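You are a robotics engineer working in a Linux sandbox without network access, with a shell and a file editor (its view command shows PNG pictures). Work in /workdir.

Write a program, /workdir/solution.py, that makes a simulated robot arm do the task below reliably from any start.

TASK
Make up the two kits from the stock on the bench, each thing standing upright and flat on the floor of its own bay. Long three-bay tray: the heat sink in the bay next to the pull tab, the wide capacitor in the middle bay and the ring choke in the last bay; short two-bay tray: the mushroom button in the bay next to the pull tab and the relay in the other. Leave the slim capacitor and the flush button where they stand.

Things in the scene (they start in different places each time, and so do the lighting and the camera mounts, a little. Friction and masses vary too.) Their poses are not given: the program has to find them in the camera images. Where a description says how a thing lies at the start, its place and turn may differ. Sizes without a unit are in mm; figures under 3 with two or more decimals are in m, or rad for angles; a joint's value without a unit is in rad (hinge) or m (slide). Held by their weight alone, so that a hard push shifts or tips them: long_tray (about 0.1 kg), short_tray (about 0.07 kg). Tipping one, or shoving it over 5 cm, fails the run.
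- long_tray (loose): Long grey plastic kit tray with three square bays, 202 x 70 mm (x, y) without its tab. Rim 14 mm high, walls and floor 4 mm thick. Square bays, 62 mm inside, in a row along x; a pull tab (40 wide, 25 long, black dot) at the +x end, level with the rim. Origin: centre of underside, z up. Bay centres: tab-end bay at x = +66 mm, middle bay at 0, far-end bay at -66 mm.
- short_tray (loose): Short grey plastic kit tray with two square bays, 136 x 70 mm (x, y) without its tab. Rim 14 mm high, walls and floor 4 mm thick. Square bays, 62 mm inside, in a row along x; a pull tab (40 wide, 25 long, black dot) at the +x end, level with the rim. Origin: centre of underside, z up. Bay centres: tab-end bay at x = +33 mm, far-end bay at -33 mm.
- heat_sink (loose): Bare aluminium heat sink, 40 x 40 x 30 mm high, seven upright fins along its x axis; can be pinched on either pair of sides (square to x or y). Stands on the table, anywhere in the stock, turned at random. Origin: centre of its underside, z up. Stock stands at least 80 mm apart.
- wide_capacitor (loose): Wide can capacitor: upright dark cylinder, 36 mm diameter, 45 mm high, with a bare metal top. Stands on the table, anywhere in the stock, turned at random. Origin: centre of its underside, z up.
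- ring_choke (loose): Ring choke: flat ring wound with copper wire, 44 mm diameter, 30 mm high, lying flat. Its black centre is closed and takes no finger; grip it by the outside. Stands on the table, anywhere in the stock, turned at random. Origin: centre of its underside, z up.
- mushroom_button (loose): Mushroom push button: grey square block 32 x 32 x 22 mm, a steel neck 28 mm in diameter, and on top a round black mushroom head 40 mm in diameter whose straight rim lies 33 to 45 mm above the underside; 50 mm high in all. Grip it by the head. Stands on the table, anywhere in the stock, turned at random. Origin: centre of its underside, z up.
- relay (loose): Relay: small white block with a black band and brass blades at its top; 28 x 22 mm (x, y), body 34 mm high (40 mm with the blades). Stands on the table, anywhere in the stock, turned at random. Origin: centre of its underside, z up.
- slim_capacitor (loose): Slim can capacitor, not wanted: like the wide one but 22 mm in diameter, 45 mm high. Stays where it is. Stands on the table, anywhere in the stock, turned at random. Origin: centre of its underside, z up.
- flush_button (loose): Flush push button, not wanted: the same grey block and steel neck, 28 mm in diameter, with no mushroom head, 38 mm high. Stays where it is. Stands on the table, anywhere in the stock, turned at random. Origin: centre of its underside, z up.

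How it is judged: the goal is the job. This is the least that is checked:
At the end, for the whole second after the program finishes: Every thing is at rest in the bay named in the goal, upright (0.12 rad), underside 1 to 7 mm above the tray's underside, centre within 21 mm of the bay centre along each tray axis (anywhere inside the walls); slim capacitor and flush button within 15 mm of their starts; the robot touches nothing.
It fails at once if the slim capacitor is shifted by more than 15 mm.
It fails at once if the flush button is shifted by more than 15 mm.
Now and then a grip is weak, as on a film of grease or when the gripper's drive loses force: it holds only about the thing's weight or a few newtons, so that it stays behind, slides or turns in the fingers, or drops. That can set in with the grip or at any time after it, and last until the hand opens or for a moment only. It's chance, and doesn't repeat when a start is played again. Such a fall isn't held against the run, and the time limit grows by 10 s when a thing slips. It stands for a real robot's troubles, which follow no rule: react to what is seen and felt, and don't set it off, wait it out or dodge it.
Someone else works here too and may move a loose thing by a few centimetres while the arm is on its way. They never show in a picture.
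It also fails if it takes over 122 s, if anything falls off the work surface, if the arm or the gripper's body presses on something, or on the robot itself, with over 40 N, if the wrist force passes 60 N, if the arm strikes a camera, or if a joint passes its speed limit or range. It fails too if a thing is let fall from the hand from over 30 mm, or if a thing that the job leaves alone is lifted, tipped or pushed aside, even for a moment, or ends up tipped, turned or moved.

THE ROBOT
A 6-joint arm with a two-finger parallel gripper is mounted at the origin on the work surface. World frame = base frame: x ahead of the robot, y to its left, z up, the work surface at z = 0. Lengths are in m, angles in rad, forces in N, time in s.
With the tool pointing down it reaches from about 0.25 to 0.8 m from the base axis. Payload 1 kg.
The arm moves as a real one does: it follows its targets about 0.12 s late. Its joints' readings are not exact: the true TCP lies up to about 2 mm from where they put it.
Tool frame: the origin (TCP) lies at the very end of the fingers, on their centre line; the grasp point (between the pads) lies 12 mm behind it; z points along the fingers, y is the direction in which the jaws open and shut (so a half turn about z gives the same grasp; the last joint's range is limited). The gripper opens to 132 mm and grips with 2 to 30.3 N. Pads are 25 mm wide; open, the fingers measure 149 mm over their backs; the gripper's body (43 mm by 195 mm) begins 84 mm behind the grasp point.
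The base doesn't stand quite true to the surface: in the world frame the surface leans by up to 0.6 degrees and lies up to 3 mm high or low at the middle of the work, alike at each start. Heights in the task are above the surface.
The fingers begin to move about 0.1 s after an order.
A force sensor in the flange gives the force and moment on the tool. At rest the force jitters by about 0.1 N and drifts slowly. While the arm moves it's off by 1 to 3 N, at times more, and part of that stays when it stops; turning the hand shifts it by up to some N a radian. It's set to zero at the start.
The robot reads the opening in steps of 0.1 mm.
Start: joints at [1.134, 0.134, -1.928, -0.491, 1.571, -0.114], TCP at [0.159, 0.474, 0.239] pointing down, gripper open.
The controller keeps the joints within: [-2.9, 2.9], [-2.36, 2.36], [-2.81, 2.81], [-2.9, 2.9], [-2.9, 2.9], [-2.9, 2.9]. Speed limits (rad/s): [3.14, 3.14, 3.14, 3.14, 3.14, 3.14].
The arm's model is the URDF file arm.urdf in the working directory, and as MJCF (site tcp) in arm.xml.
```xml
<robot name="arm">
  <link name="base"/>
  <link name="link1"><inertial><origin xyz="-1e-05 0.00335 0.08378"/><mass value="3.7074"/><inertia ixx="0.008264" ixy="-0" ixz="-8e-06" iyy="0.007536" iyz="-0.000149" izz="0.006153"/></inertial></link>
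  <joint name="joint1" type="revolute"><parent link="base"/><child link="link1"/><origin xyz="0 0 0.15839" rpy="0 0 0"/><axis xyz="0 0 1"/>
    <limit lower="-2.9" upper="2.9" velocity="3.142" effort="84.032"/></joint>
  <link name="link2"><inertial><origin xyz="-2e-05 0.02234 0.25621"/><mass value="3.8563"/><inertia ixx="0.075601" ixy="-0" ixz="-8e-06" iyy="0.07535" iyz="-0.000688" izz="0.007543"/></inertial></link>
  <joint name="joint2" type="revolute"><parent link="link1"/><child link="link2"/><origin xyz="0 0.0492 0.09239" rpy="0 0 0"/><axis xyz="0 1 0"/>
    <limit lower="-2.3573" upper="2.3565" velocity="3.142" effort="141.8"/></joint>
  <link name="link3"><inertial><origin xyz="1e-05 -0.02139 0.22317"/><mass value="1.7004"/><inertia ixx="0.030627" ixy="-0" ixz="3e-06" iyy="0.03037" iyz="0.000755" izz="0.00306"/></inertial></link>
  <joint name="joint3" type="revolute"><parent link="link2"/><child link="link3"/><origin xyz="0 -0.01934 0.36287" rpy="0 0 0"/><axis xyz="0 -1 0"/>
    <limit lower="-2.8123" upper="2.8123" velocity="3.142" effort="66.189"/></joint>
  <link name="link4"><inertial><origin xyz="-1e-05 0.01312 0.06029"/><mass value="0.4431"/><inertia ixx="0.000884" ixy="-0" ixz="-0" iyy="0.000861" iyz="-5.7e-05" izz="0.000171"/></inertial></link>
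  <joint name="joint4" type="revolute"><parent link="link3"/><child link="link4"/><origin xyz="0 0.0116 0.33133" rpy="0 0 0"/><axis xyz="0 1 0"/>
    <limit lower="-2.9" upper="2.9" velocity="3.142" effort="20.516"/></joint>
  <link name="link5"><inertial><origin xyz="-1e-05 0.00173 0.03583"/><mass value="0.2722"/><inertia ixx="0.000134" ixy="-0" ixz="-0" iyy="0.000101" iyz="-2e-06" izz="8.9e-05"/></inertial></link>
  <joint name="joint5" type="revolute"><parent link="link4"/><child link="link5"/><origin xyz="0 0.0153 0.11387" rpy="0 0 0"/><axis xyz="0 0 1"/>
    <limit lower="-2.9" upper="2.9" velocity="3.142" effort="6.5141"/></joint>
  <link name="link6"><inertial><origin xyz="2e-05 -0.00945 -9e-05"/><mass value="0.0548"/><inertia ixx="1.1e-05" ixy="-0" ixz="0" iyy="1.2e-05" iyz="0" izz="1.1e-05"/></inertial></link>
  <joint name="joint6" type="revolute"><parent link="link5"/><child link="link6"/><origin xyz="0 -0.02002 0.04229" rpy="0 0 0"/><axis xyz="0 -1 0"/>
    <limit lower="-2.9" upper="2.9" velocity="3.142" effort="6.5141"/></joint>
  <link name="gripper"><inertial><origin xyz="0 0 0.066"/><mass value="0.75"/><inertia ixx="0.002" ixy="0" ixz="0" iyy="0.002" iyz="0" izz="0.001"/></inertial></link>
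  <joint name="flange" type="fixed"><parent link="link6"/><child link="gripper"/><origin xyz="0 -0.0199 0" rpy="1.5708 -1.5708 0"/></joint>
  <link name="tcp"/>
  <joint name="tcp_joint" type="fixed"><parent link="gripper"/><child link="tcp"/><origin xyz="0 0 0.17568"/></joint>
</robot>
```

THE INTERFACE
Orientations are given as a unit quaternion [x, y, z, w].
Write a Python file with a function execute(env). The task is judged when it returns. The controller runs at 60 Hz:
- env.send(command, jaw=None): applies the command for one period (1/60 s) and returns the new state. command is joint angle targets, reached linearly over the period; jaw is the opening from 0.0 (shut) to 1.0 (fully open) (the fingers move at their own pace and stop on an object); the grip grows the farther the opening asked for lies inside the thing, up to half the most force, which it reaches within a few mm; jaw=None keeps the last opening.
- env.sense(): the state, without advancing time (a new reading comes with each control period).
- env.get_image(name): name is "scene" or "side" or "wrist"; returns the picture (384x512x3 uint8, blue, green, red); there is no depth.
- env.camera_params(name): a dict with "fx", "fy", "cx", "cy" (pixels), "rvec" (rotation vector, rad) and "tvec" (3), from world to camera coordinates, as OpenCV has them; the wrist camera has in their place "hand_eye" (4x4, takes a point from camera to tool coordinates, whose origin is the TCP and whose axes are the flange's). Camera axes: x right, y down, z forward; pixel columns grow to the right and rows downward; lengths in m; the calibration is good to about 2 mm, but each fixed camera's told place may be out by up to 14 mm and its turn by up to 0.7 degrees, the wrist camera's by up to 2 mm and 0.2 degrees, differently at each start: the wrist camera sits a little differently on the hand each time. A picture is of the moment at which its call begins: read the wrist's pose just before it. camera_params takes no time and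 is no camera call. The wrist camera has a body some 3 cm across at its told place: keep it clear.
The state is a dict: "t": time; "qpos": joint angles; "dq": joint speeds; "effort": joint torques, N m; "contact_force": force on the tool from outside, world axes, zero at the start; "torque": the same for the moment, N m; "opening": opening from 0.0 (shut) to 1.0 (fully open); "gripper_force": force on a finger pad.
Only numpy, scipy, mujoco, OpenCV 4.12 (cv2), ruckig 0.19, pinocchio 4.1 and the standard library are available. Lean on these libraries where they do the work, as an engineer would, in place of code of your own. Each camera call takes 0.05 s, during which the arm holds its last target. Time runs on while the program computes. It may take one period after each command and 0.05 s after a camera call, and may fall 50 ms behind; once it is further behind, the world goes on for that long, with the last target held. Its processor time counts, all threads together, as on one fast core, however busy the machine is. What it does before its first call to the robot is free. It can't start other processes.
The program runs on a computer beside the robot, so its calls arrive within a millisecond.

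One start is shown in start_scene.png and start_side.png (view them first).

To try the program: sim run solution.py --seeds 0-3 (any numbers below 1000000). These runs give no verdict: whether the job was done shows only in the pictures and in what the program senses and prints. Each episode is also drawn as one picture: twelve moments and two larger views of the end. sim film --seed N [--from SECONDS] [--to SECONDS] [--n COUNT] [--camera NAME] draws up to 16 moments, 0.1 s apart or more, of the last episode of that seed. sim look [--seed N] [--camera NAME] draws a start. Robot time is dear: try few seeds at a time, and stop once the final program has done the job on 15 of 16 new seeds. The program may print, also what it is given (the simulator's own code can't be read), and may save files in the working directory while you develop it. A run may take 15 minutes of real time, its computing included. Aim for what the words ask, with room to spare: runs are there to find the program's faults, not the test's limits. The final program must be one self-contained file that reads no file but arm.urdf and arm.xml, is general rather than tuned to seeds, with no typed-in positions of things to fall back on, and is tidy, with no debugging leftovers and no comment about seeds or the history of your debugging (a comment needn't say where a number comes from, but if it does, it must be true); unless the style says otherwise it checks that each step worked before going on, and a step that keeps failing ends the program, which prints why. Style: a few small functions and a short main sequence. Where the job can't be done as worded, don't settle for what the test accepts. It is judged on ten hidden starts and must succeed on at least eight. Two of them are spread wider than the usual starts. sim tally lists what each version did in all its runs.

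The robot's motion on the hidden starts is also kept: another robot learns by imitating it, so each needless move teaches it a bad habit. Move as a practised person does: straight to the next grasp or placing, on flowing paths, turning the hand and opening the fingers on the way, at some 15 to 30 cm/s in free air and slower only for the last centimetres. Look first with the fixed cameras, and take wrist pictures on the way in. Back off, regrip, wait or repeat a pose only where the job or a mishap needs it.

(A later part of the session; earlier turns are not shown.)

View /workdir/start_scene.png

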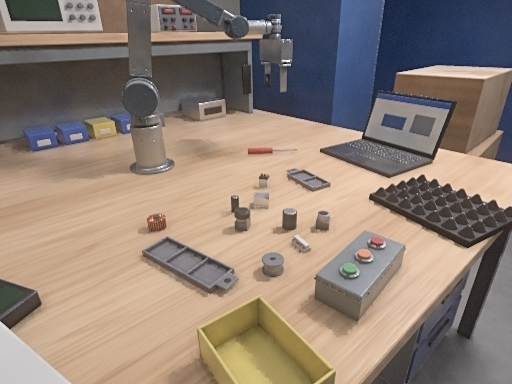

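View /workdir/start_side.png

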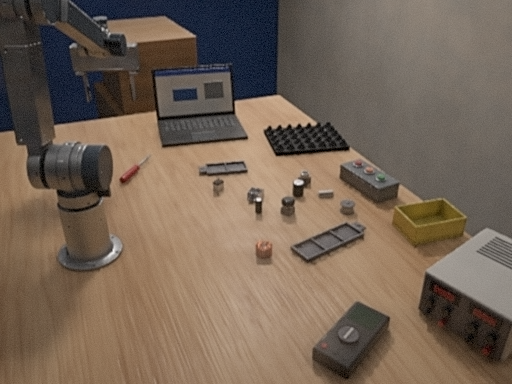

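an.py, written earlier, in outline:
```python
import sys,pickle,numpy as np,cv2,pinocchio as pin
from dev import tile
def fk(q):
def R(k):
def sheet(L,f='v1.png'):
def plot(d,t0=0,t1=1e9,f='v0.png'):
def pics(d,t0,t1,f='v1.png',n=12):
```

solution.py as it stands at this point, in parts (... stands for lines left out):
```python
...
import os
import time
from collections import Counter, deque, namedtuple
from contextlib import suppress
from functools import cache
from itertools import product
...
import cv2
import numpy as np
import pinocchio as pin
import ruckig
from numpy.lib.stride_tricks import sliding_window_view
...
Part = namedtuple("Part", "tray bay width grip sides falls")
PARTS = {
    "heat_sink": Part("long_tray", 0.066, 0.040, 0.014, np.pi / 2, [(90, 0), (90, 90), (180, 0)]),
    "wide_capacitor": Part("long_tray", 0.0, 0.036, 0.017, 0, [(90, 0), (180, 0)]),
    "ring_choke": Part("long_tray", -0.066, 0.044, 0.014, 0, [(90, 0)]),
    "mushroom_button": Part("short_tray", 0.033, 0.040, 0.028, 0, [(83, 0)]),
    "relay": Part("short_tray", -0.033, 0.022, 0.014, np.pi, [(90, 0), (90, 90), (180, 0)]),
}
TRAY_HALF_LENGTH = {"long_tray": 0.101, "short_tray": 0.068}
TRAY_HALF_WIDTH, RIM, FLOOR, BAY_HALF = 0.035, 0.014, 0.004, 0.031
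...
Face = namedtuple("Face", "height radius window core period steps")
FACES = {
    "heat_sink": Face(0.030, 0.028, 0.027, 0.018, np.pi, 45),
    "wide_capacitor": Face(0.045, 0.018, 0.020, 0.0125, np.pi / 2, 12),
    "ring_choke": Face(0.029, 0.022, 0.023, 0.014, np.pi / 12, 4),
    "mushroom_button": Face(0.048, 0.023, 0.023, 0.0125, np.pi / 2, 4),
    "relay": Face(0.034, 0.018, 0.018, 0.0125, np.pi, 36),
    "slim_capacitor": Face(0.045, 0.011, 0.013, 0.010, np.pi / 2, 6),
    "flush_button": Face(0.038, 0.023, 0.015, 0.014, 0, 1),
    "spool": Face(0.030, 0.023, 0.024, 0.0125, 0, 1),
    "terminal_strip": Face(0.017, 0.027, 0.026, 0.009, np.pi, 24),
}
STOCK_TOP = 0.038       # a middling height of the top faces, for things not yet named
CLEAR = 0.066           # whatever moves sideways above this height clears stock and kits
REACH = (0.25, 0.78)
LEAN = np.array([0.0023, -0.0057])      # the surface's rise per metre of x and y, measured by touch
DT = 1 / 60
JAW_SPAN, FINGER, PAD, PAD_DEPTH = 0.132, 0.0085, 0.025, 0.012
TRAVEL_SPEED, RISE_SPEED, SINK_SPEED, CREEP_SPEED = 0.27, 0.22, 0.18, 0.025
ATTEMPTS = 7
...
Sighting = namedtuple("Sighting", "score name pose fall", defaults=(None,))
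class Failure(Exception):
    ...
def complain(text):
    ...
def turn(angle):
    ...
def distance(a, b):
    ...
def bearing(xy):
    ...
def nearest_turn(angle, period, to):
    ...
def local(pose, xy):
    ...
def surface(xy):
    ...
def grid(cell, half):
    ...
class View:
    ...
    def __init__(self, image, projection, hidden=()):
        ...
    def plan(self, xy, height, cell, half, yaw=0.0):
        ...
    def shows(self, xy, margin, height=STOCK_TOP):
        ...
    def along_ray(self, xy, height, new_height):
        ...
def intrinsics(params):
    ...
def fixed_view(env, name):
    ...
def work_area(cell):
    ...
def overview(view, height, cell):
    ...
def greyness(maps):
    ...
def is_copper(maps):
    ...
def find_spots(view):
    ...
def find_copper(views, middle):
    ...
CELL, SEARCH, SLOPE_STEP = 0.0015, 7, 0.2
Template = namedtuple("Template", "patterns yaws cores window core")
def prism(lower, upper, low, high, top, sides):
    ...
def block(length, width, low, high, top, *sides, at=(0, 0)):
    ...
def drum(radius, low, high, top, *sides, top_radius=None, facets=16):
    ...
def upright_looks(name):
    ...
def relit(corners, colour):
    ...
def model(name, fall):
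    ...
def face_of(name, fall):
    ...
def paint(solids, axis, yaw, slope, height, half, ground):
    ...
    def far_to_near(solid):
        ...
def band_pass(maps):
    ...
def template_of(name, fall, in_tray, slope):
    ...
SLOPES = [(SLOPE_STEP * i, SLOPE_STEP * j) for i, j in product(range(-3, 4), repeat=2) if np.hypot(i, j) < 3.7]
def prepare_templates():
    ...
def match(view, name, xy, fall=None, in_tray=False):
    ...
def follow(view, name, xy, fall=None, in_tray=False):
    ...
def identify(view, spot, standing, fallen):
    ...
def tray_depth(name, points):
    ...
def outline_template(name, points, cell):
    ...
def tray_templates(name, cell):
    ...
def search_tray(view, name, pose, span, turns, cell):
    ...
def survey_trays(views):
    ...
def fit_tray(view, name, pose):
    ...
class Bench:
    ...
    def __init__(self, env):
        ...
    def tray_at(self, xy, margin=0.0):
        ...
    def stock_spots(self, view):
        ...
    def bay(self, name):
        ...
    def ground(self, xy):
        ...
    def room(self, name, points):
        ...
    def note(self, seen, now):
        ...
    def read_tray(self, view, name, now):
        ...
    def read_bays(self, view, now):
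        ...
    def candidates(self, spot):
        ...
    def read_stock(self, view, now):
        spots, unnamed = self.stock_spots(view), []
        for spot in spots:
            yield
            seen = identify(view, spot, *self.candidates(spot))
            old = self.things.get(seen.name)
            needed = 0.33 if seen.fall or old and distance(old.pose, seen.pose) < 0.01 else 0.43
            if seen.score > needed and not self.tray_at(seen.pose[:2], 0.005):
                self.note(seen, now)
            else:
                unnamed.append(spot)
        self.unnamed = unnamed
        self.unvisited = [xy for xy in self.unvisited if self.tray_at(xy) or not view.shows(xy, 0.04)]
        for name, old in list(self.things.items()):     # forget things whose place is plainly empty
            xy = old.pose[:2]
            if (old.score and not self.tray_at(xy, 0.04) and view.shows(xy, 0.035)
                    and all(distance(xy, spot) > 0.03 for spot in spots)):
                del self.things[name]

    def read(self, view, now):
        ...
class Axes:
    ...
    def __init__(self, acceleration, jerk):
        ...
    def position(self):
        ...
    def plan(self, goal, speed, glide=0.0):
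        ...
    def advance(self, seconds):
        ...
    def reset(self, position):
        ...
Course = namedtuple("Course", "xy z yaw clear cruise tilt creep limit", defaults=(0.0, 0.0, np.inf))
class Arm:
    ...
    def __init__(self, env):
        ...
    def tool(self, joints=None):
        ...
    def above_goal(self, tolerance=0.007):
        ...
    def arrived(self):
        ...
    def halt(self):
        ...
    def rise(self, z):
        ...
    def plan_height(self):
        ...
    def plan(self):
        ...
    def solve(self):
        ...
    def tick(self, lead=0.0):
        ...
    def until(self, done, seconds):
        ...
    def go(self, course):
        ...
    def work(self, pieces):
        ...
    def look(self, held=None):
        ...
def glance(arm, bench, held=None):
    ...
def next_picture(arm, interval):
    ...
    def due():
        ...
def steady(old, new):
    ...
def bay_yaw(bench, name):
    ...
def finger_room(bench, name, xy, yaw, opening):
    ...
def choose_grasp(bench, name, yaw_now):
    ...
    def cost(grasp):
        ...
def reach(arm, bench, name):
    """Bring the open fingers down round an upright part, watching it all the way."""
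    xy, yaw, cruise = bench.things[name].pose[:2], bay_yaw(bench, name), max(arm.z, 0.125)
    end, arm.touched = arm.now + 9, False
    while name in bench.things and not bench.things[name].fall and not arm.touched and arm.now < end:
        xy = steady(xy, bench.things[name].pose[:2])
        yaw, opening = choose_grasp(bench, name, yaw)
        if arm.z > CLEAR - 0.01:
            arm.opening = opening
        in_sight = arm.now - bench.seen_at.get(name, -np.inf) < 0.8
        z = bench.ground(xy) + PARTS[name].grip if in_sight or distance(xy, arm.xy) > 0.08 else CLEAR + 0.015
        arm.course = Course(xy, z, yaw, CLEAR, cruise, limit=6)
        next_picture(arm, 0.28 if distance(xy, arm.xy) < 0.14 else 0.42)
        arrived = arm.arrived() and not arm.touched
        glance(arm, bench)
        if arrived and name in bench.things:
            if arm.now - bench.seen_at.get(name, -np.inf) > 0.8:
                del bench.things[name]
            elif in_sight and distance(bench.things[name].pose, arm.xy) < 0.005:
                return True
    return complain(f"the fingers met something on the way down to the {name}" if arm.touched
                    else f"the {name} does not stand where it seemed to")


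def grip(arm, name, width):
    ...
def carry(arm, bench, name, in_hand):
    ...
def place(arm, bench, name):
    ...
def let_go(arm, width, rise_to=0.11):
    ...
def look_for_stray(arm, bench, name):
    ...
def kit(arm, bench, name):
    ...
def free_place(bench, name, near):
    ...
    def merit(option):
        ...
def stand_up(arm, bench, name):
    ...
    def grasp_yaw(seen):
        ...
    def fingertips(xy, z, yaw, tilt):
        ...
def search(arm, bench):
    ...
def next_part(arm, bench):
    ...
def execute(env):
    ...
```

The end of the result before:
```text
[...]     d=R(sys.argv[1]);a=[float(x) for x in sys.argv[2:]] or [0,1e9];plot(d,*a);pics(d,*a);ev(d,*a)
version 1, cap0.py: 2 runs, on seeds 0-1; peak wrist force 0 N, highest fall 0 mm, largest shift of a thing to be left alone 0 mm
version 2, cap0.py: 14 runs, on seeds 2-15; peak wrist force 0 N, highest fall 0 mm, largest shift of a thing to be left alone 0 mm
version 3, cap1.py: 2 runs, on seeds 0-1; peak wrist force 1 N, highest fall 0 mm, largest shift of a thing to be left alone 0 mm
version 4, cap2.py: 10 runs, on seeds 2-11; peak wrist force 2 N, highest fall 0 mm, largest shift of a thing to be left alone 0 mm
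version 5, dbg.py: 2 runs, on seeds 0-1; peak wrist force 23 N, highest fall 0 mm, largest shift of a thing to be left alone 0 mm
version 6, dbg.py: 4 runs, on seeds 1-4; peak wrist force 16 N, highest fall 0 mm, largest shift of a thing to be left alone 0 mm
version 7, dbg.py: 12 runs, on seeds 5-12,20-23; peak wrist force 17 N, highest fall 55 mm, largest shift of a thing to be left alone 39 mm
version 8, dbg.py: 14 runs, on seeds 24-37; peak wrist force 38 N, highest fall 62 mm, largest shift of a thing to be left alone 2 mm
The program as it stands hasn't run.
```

```bash
cd /workdir && sim run dbg.py --seeds 40-43
```

```text
seed 40: ran (30.13 s, 0.77 s of it while the program computed)
  peaks (forces smoothed over 0.04 s; joint_speed as a share of its limit): {'wrist_N': 11.68, 'joint_speed': 0.54}
  printed:
    28.47 both kits are made up
    log 4096 ring:0.8 mush:1.9 wide:0.9 heat:1.2 rela:0.5
seed 41: ran (27.61 s, 0.76 s of it while the program computed)
  peaks (forces smoothed over 0.04 s; joint_speed as a share of its limit): {'wrist_N': 15.57, 'joint_speed': 0.32}; upsets: ['heat_sink was moved 15 mm at 2.4 s']
  printed:
    25.98 both kits are made up
    log 89438 ring:-0.5 heat:1.2 wide:1.0 rela:1.6 mush:2.0
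seed 42: ran (32.05 s, 1.03 s of it while the program computed)
  peaks (forces smoothed over 0.04 s; joint_speed as a share of its limit): {'wrist_N': 14.95, 'joint_speed': 0.34}
  printed:
    4.24 the ring_choke slipped out of the fingers
    30.34 both kits are made up
    WEAK at 4.03 force 2.8
    log 49392 ring:None ring:0.4 heat:1.5 wide:1.3 rela:1.2 mush:1.7
seed 43: ran (27.72 s, 0.78 s of it while the program computed)
  peaks (forces smoothed over 0.04 s; joint_speed as a share of its limit): {'wrist_N': 7.67, 'joint_speed': 0.36}
  printed:
    26.06 both kits are made up
    log 31820 ring:1.8 rela:-0.2 mush:1.2 wide:1.9 heat:1.4
seed 40 drawn, picture: /workdir/pics/film_64_40.png
seed 41 drawn, picture: /workdir/pics/film_64_41.png
seed 42 drawn, picture: /workdir/pics/film_64_42.png
seed 43 drawn, picture: /workdir/pics/film_64_43.png
4 run
```

View /workdir/pics/film_64_42.png

```bash
cd /workdir && python3 an.py 49392 0 40 | head -40
```

View /workdir/v0.png

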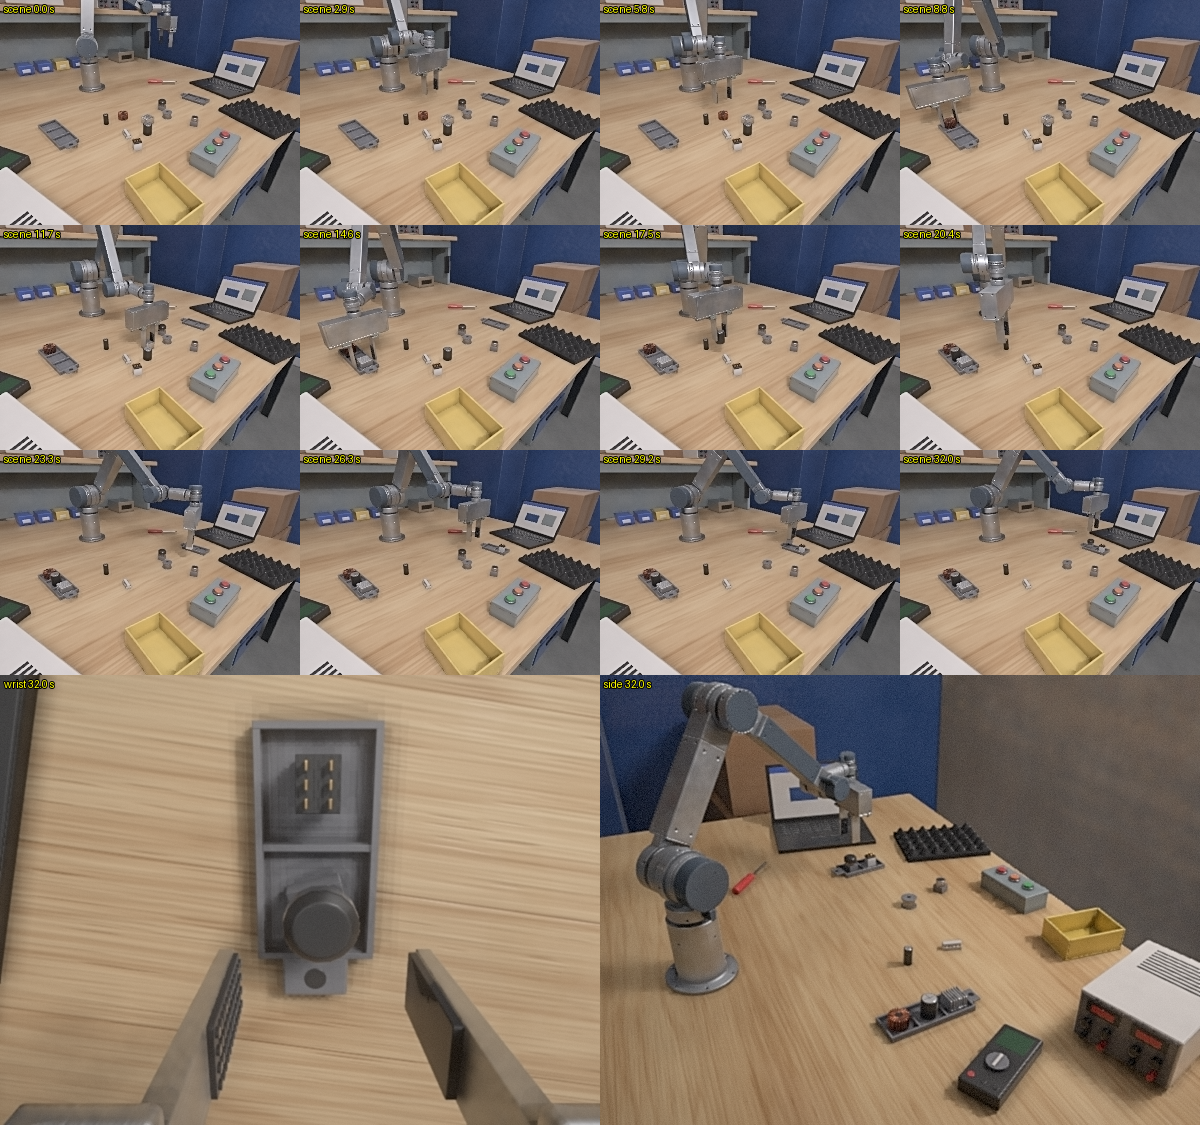

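```text

0.00 ['survey_trays', [], {'long_tray': array([ 0.40440334, -0.34053084,  0.09599311]), 'short_tray': array([0.52758605, 0.36264292, 3.29867229])}] 
2.04 mushr:0.66(494,134,0) flush:0.15(540,112,0) 
2.54 termi:0.27(543,-11,90) 
2.61 ring_:0.56(455,-73,8) 
2.62 slim_:0.29(487,135,30) 
2.89 mushr:0.42(493,131,68) ring_:0.60(455,-73,8) 
2.96 termi:0.29(539,-14,90) 
3.24 termi:0.27(536,-7,90) 
3.31 ring_:0.60(454,-73,8) 
3.33 slim_:0.65(450,-154,45) 
3.34 flush:0.22(549,-115,0) 
3.44 heat_:0.28(532,-11,92) ring_:0.63(454,-73,8) 
3.51 slim_:0.38(449,-155,45) 
3.52 flush:0.19(548,-114,0) ['reach', ['ring_choke'], True] 
3.77 ['grip', ['ring_choke', 0.044], True] 
4.17 termi:0.27(536,-7,90) slim_:0.70(449,-155,45) 
4.24 flush:0.20(550,-115,0) ['carry', ['ring_choke', np.float64(-0.000852338664691781)], None] ['touch', 'ring_choke', False, None] ['the ring_choke slipped out of the fingers'] 
5.09 termi:0.32(536,-8,90) 
5.27 ring_:0.56(452,-71,11) 
5.38 slim_:0.47(449,-155,45) 
5.39 flush:0.24(547,-120,0) 
5.41 spool:0.08(546,71,0) ['look_for_stray', ['ring_choke'], None] 
5.44 heat_:0.45(551,-11,92) ring_:0.56(452,-72,11) 
5.51 slim_:0.48(449,-155,45) 
5.53 relay:0.27(564,-129,170) 
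5.54 spool:0.11(546,71,0) 
5.79 heat_:0.50(551,-10,92) ring_:0.60(453,-72,11) 
5.86 slim_:0.36(450,-155,45) 
5.88 relay:0.32(564,-129,165) 
5.89 spool:0.10(547,69,0) 
6.14 termi:0.27(536,-7,90) 
6.21 ring_:0.66(453,-72,11) 
6.22 slim_:0.42(449,-155,45) 
6.24 flush:0.20(549,-114,0) 
6.26 heat_:0.25(532,-11,92) 
6.33 ring_:0.63(453,-72,11) 
6.34 flush:0.20(456,-146,0) 
6.36 flush:0.19(546,-114,0) ['reach', ['ring_choke'], True] 
6.61 ['grip', ['ring_choke', 0.044], True]
```

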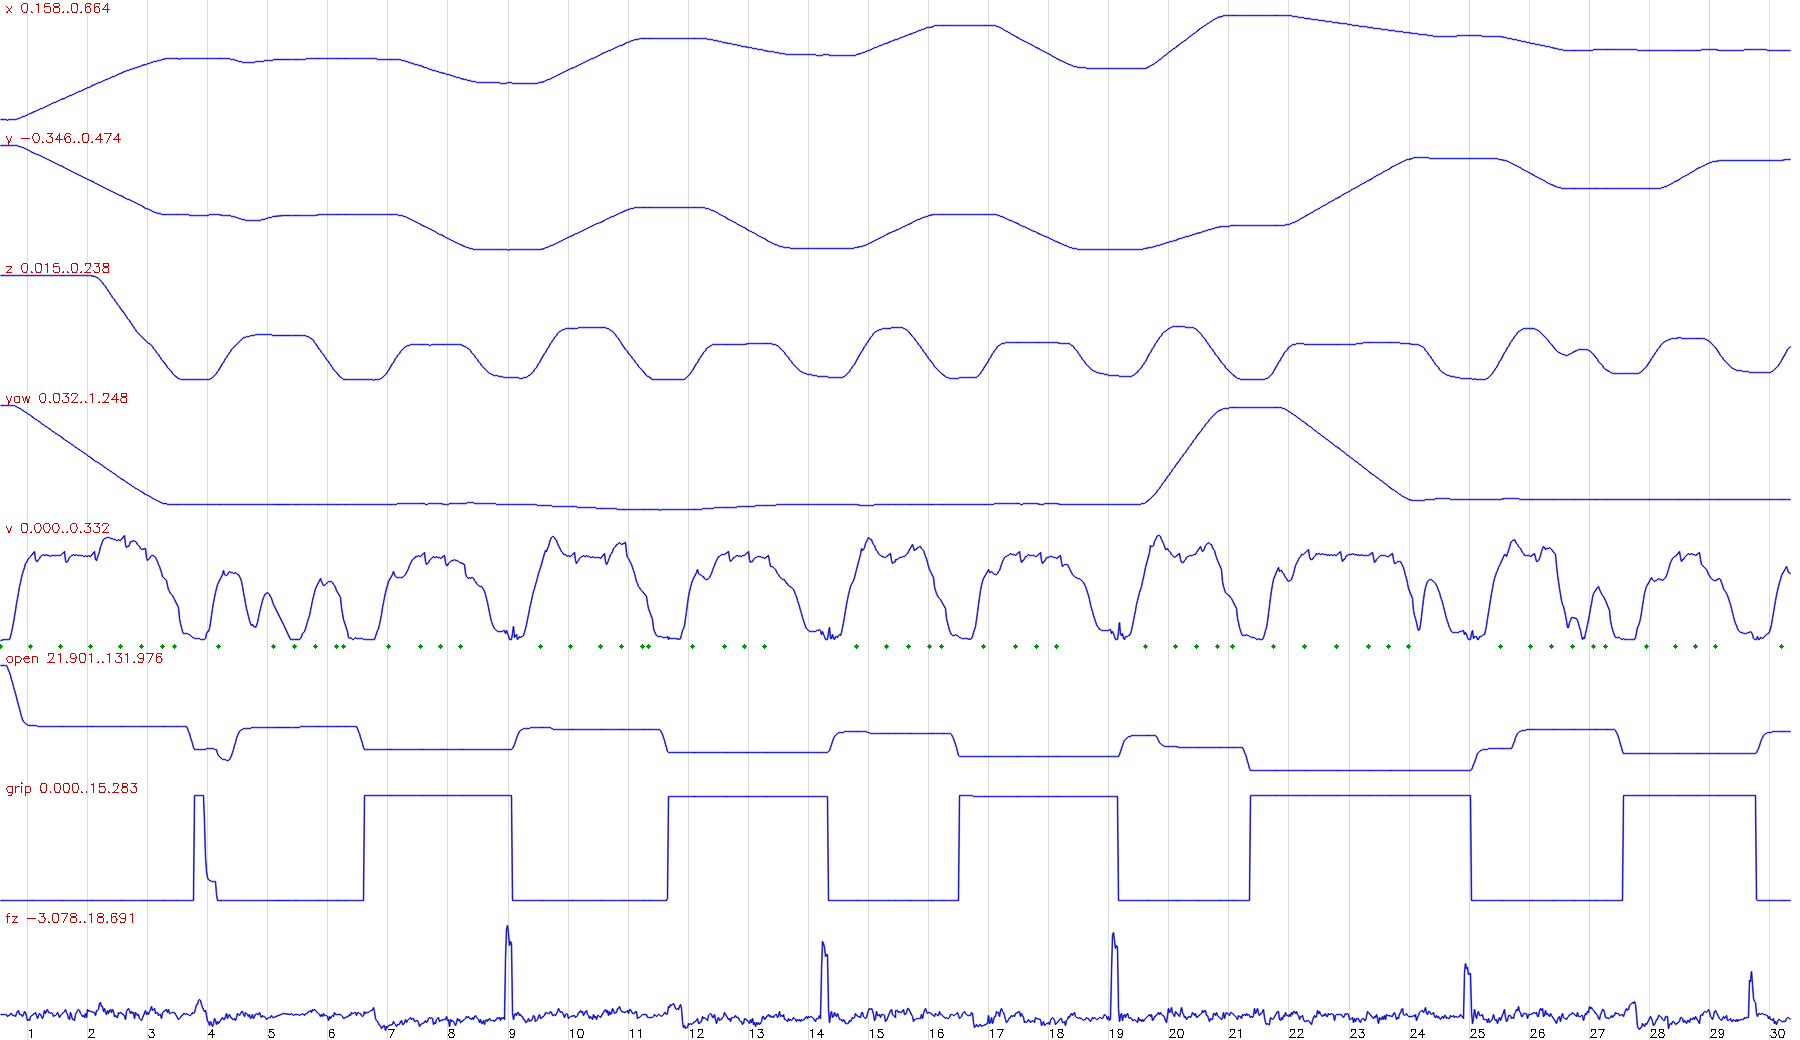

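```bash
cd /workdir && python3 an.py 49392 23 28
```

View /workdir/v1.png

```text

23.32 flush:0.89(690,134,0) slim_:0.25(589,108,15) 
23.39 relay:0.25(517,144,115) 
23.66 short:0.33(528,361,189) 
23.73 relay:0.13(580,127,165) 
23.74 flush:0.13(688,346,0) 
23.99 short:0.15(530,361,189) 
24.06 flush:0.19(687,354,0) 
24.93 ['carry', ['relay', np.float64(-0.001868757223541)], np.float64(0.001173464653583544)] ['touch', 'relay', True, np.float64(0.001173464653583544)] 
25.52 short:0.21(530,361,189) 
25.59 B-relay:0.47(564,368,5) 
26.02 short:0.32(527,361,189) 
26.09 mushr:0.33(495,133,23) 
26.11 slim_:0.26(566,115,30) 
26.38 spool:0.86(569,94,0) mushr:0.32(495,132,45) 
26.73 spool:0.83(569,94,0) mushr:0.58(495,132,23) 
27.07 spool:0.80(568,94,0) mushr:0.58(495,132,23) 
27.27 spool:0.77(568,93,0) mushr:0.58(495,132,68) ['reach', ['mushroom_button'], True] 
27.57 ['grip', ['mushroom_button', 0.04], True] 
27.96 spool:0.77(568,93,0)
```

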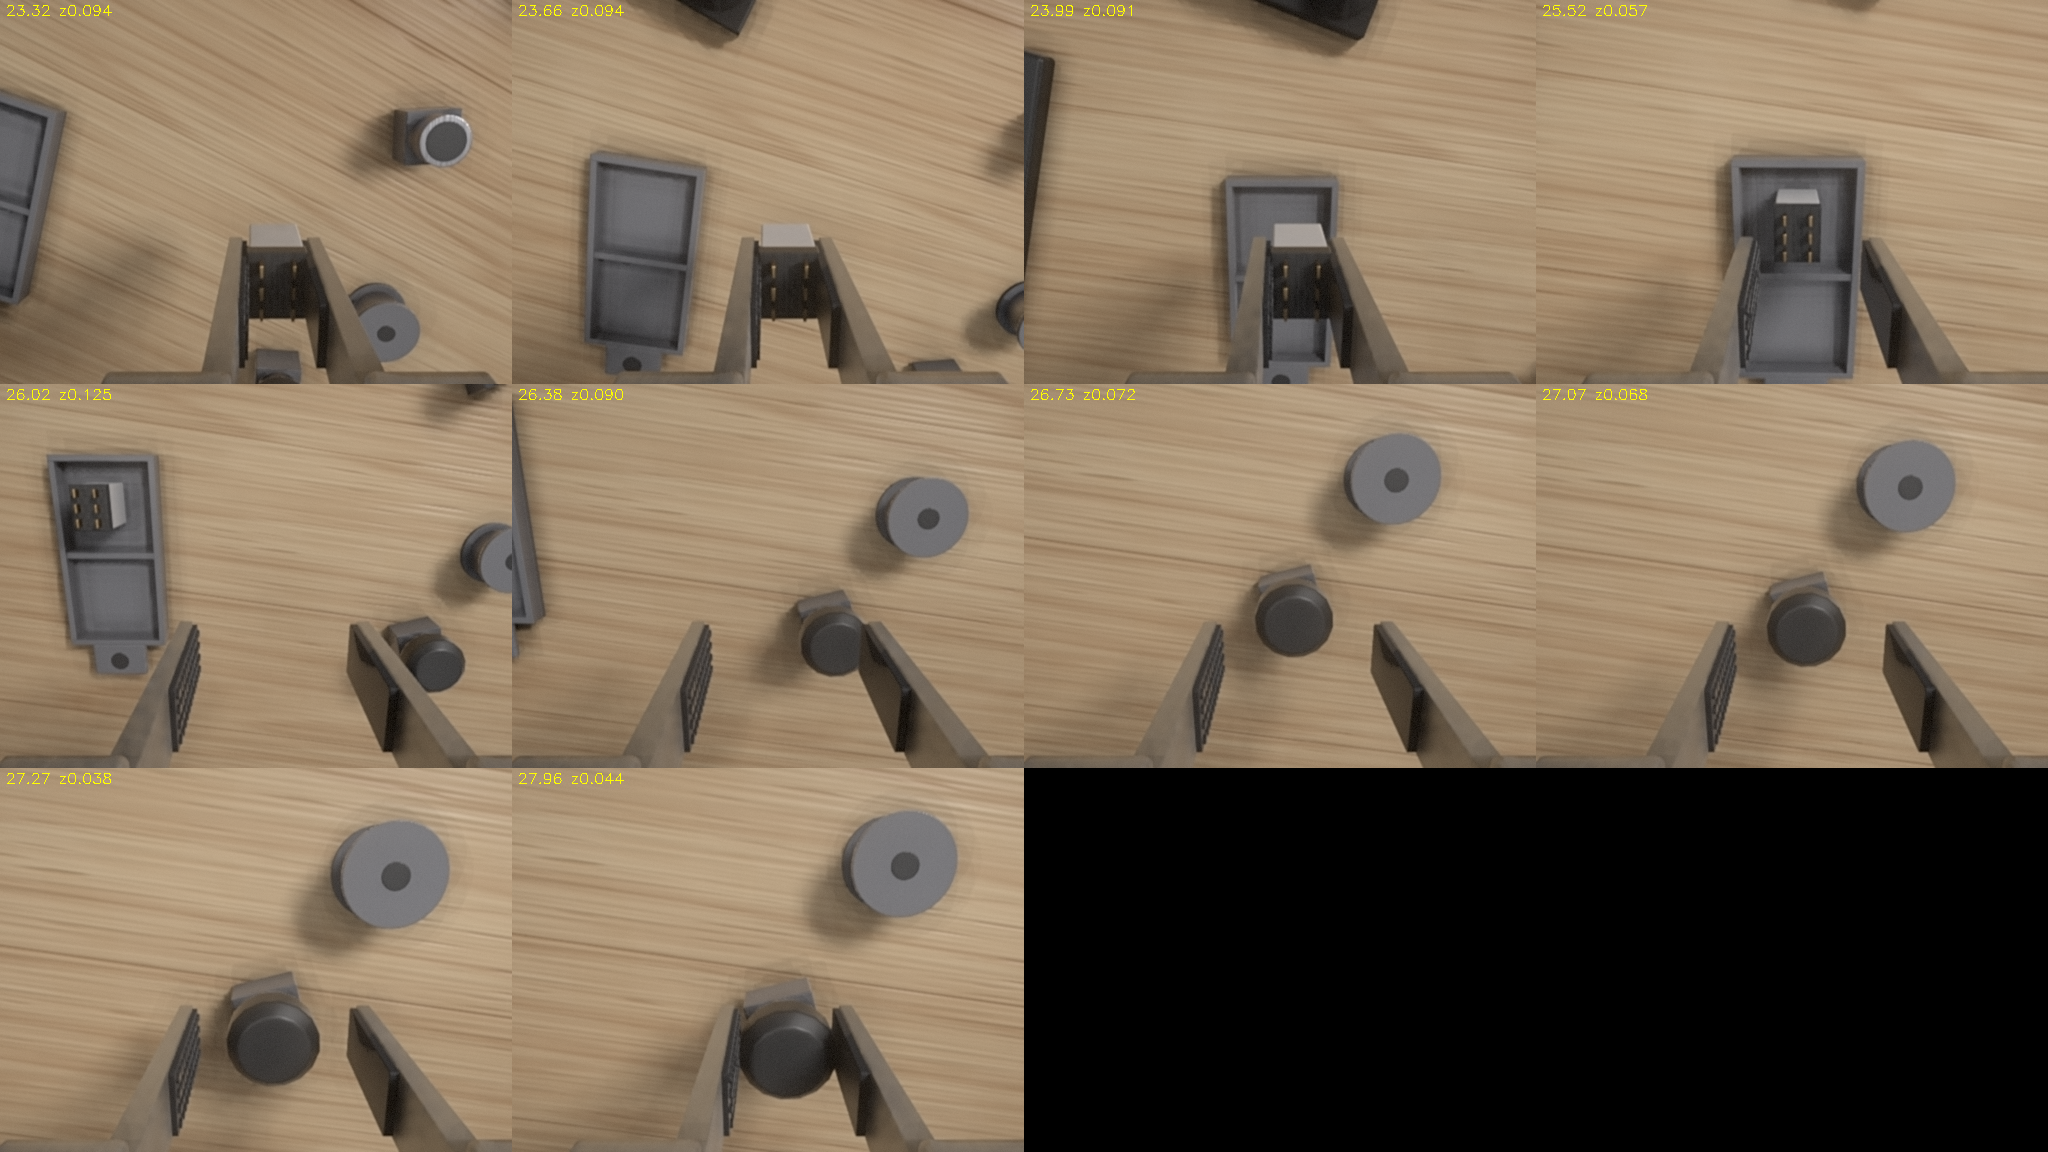

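```bash
cd /workdir && sed -n 286,323p solution.py && python3 - <<'E'
import re
s=open('solution.py').read()
s=s.replace("else CLEAR + 0.015\n","else CLEAR + 0.003\n")
s=s.replace("needed = 0.33 if seen.fall or old and distance(old.pose, seen.pose) < 0.01 else 0.43","needed = 0.3 if old and distance(old.pose, seen.pose) < 0.01 else 0.33 if seen.fall else 0.43")
open('solution.py','w').write(s)
E
cat > paths.py <<'E'
import sys,numpy as np,cv2
from an import R,fk
rows=[]
for k in sys.argv[1:]:
    d=R(k);L=d['log'];t=np.array([l[2]['t'] for l in L]);p=np.array([fk(l[2]['qpos']) for l in L]);g=np.array([l[2]['gripper_force'] for l in L])
    v=np.r_[0,np.linalg.norm(np.diff(p[:,:3],axis=0),axis=1)/np.diff(t)]
    im=np.full((260,1800,3),255,'u1')
    P=np.c_[200-p[:,1]*380,270-(p[:,0]-.1)*380].astype('i4')
    for i in range(len(P)-1):cv2.line(im,tuple(map(int,P[i])),tuple(map(int,P[i+1])),(0,0,220) if g[i]>1 else (200,0,0),1,cv2.LINE_AA)
    X=420+t/42*1370
    for s in range(0,42,2):cv2.line(im,(int(420+s/42*1370),0),(int(420+s/42*1370),260),(225,225,225));cv2.putText(im,str(s),(int(420+s/42*1370),258),0,.35,(0,0,0))
    for y,c in((120-p[:,2]*450,(200,0,0)),(245-v*330,(0,120,0)),(70-p[:,3]*25,(0,150,250))):cv2.polylines(im,[np.c_[X,y].astype('i4')],False,c,1,cv2.LINE_AA)
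    cv2.putText(im,k,(5,15),0,.5,(0,0,0));rows.append(im)
cv2.imwrite('v0.png',np.vstack(rows))
E
python3 paths.py 4096 89438 49392 31820
```

View /workdir/v0.png

```text
def paint(solids, axis, yaw, slope, height, half, ground):
    """How solids stacked along `axis` look in a plan at `height`; the sight runs out by `slope` as it goes down."""
    sight = np.r_[slope @ turn(yaw), -1]
    project = np.vstack([turn(yaw).T, slope]) * 3 / (CELL * 1000)

    def far_to_near(solid):
        centre = solid[-1][0].mean(axis=0)
        return round(-np.sign(axis @ sight) * (centre @ axis), 3), -centre @ sight

    maps = np.full((3 * (2 * half + 1),) * 2 + (2,), (np.log(ground[0]), ground[1]), "f4")
    for solid in sorted(solids, key=far_to_near):
        for corners, (shade, tint) in solid:
            pixels = (corners - (0, 0, height * 1000)) @ project + 3 * half + 1
            (ax, ay), (bx, by), (cx, cy) = pixels[:3].tolist()
            if (bx - ax) * (cy - by) > (by - ay) * (cx - bx):       # it faces the camera
                cv2.fillConvexPoly(maps, (pixels * 16).astype("i4"), (np.log(shade), tint), shift=4)
    return cv2.resize(maps, None, fx=1 / 3, fy=1 / 3, interpolation=cv2.INTER_AREA)


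def band_pass(maps):
    return 0.2 * np.tanh((cv2.GaussianBlur(maps, (0, 0), 0.55) - cv2.GaussianBlur(maps, (0, 0), 3.5)) / 0.2)


@cache
def template_of(name, fall, in_tray, slope):
    face, (looks, axis, _) = face_of(name, fall), model(name, fall)
    half = int(face.window / CELL)
    radius = np.linalg.norm(grid(CELL, half), axis=2)
    window, core = radius <= face.window, radius <= face.core
    patterns, yaws, cores = [], [], []
    for yaw, solids in product(np.arange(face.steps) * face.period / face.steps, looks):
        maps = paint(solids, axis, yaw, np.array(slope), face.height, half + 6, (0.6, 0) if in_tray else (1, 1))
        pattern = band_pass(maps)[6:-6, 6:-6] * window[..., None]
        cores.append(pattern[core, 0])
        patterns.append(pattern.reshape(-1, 2) / (np.linalg.norm(pattern, axis=(0, 1)) + 0.1))
        yaws.append(yaw)
    return Template(np.array(patterns).T.copy(), yaws, cores, window, core)
```

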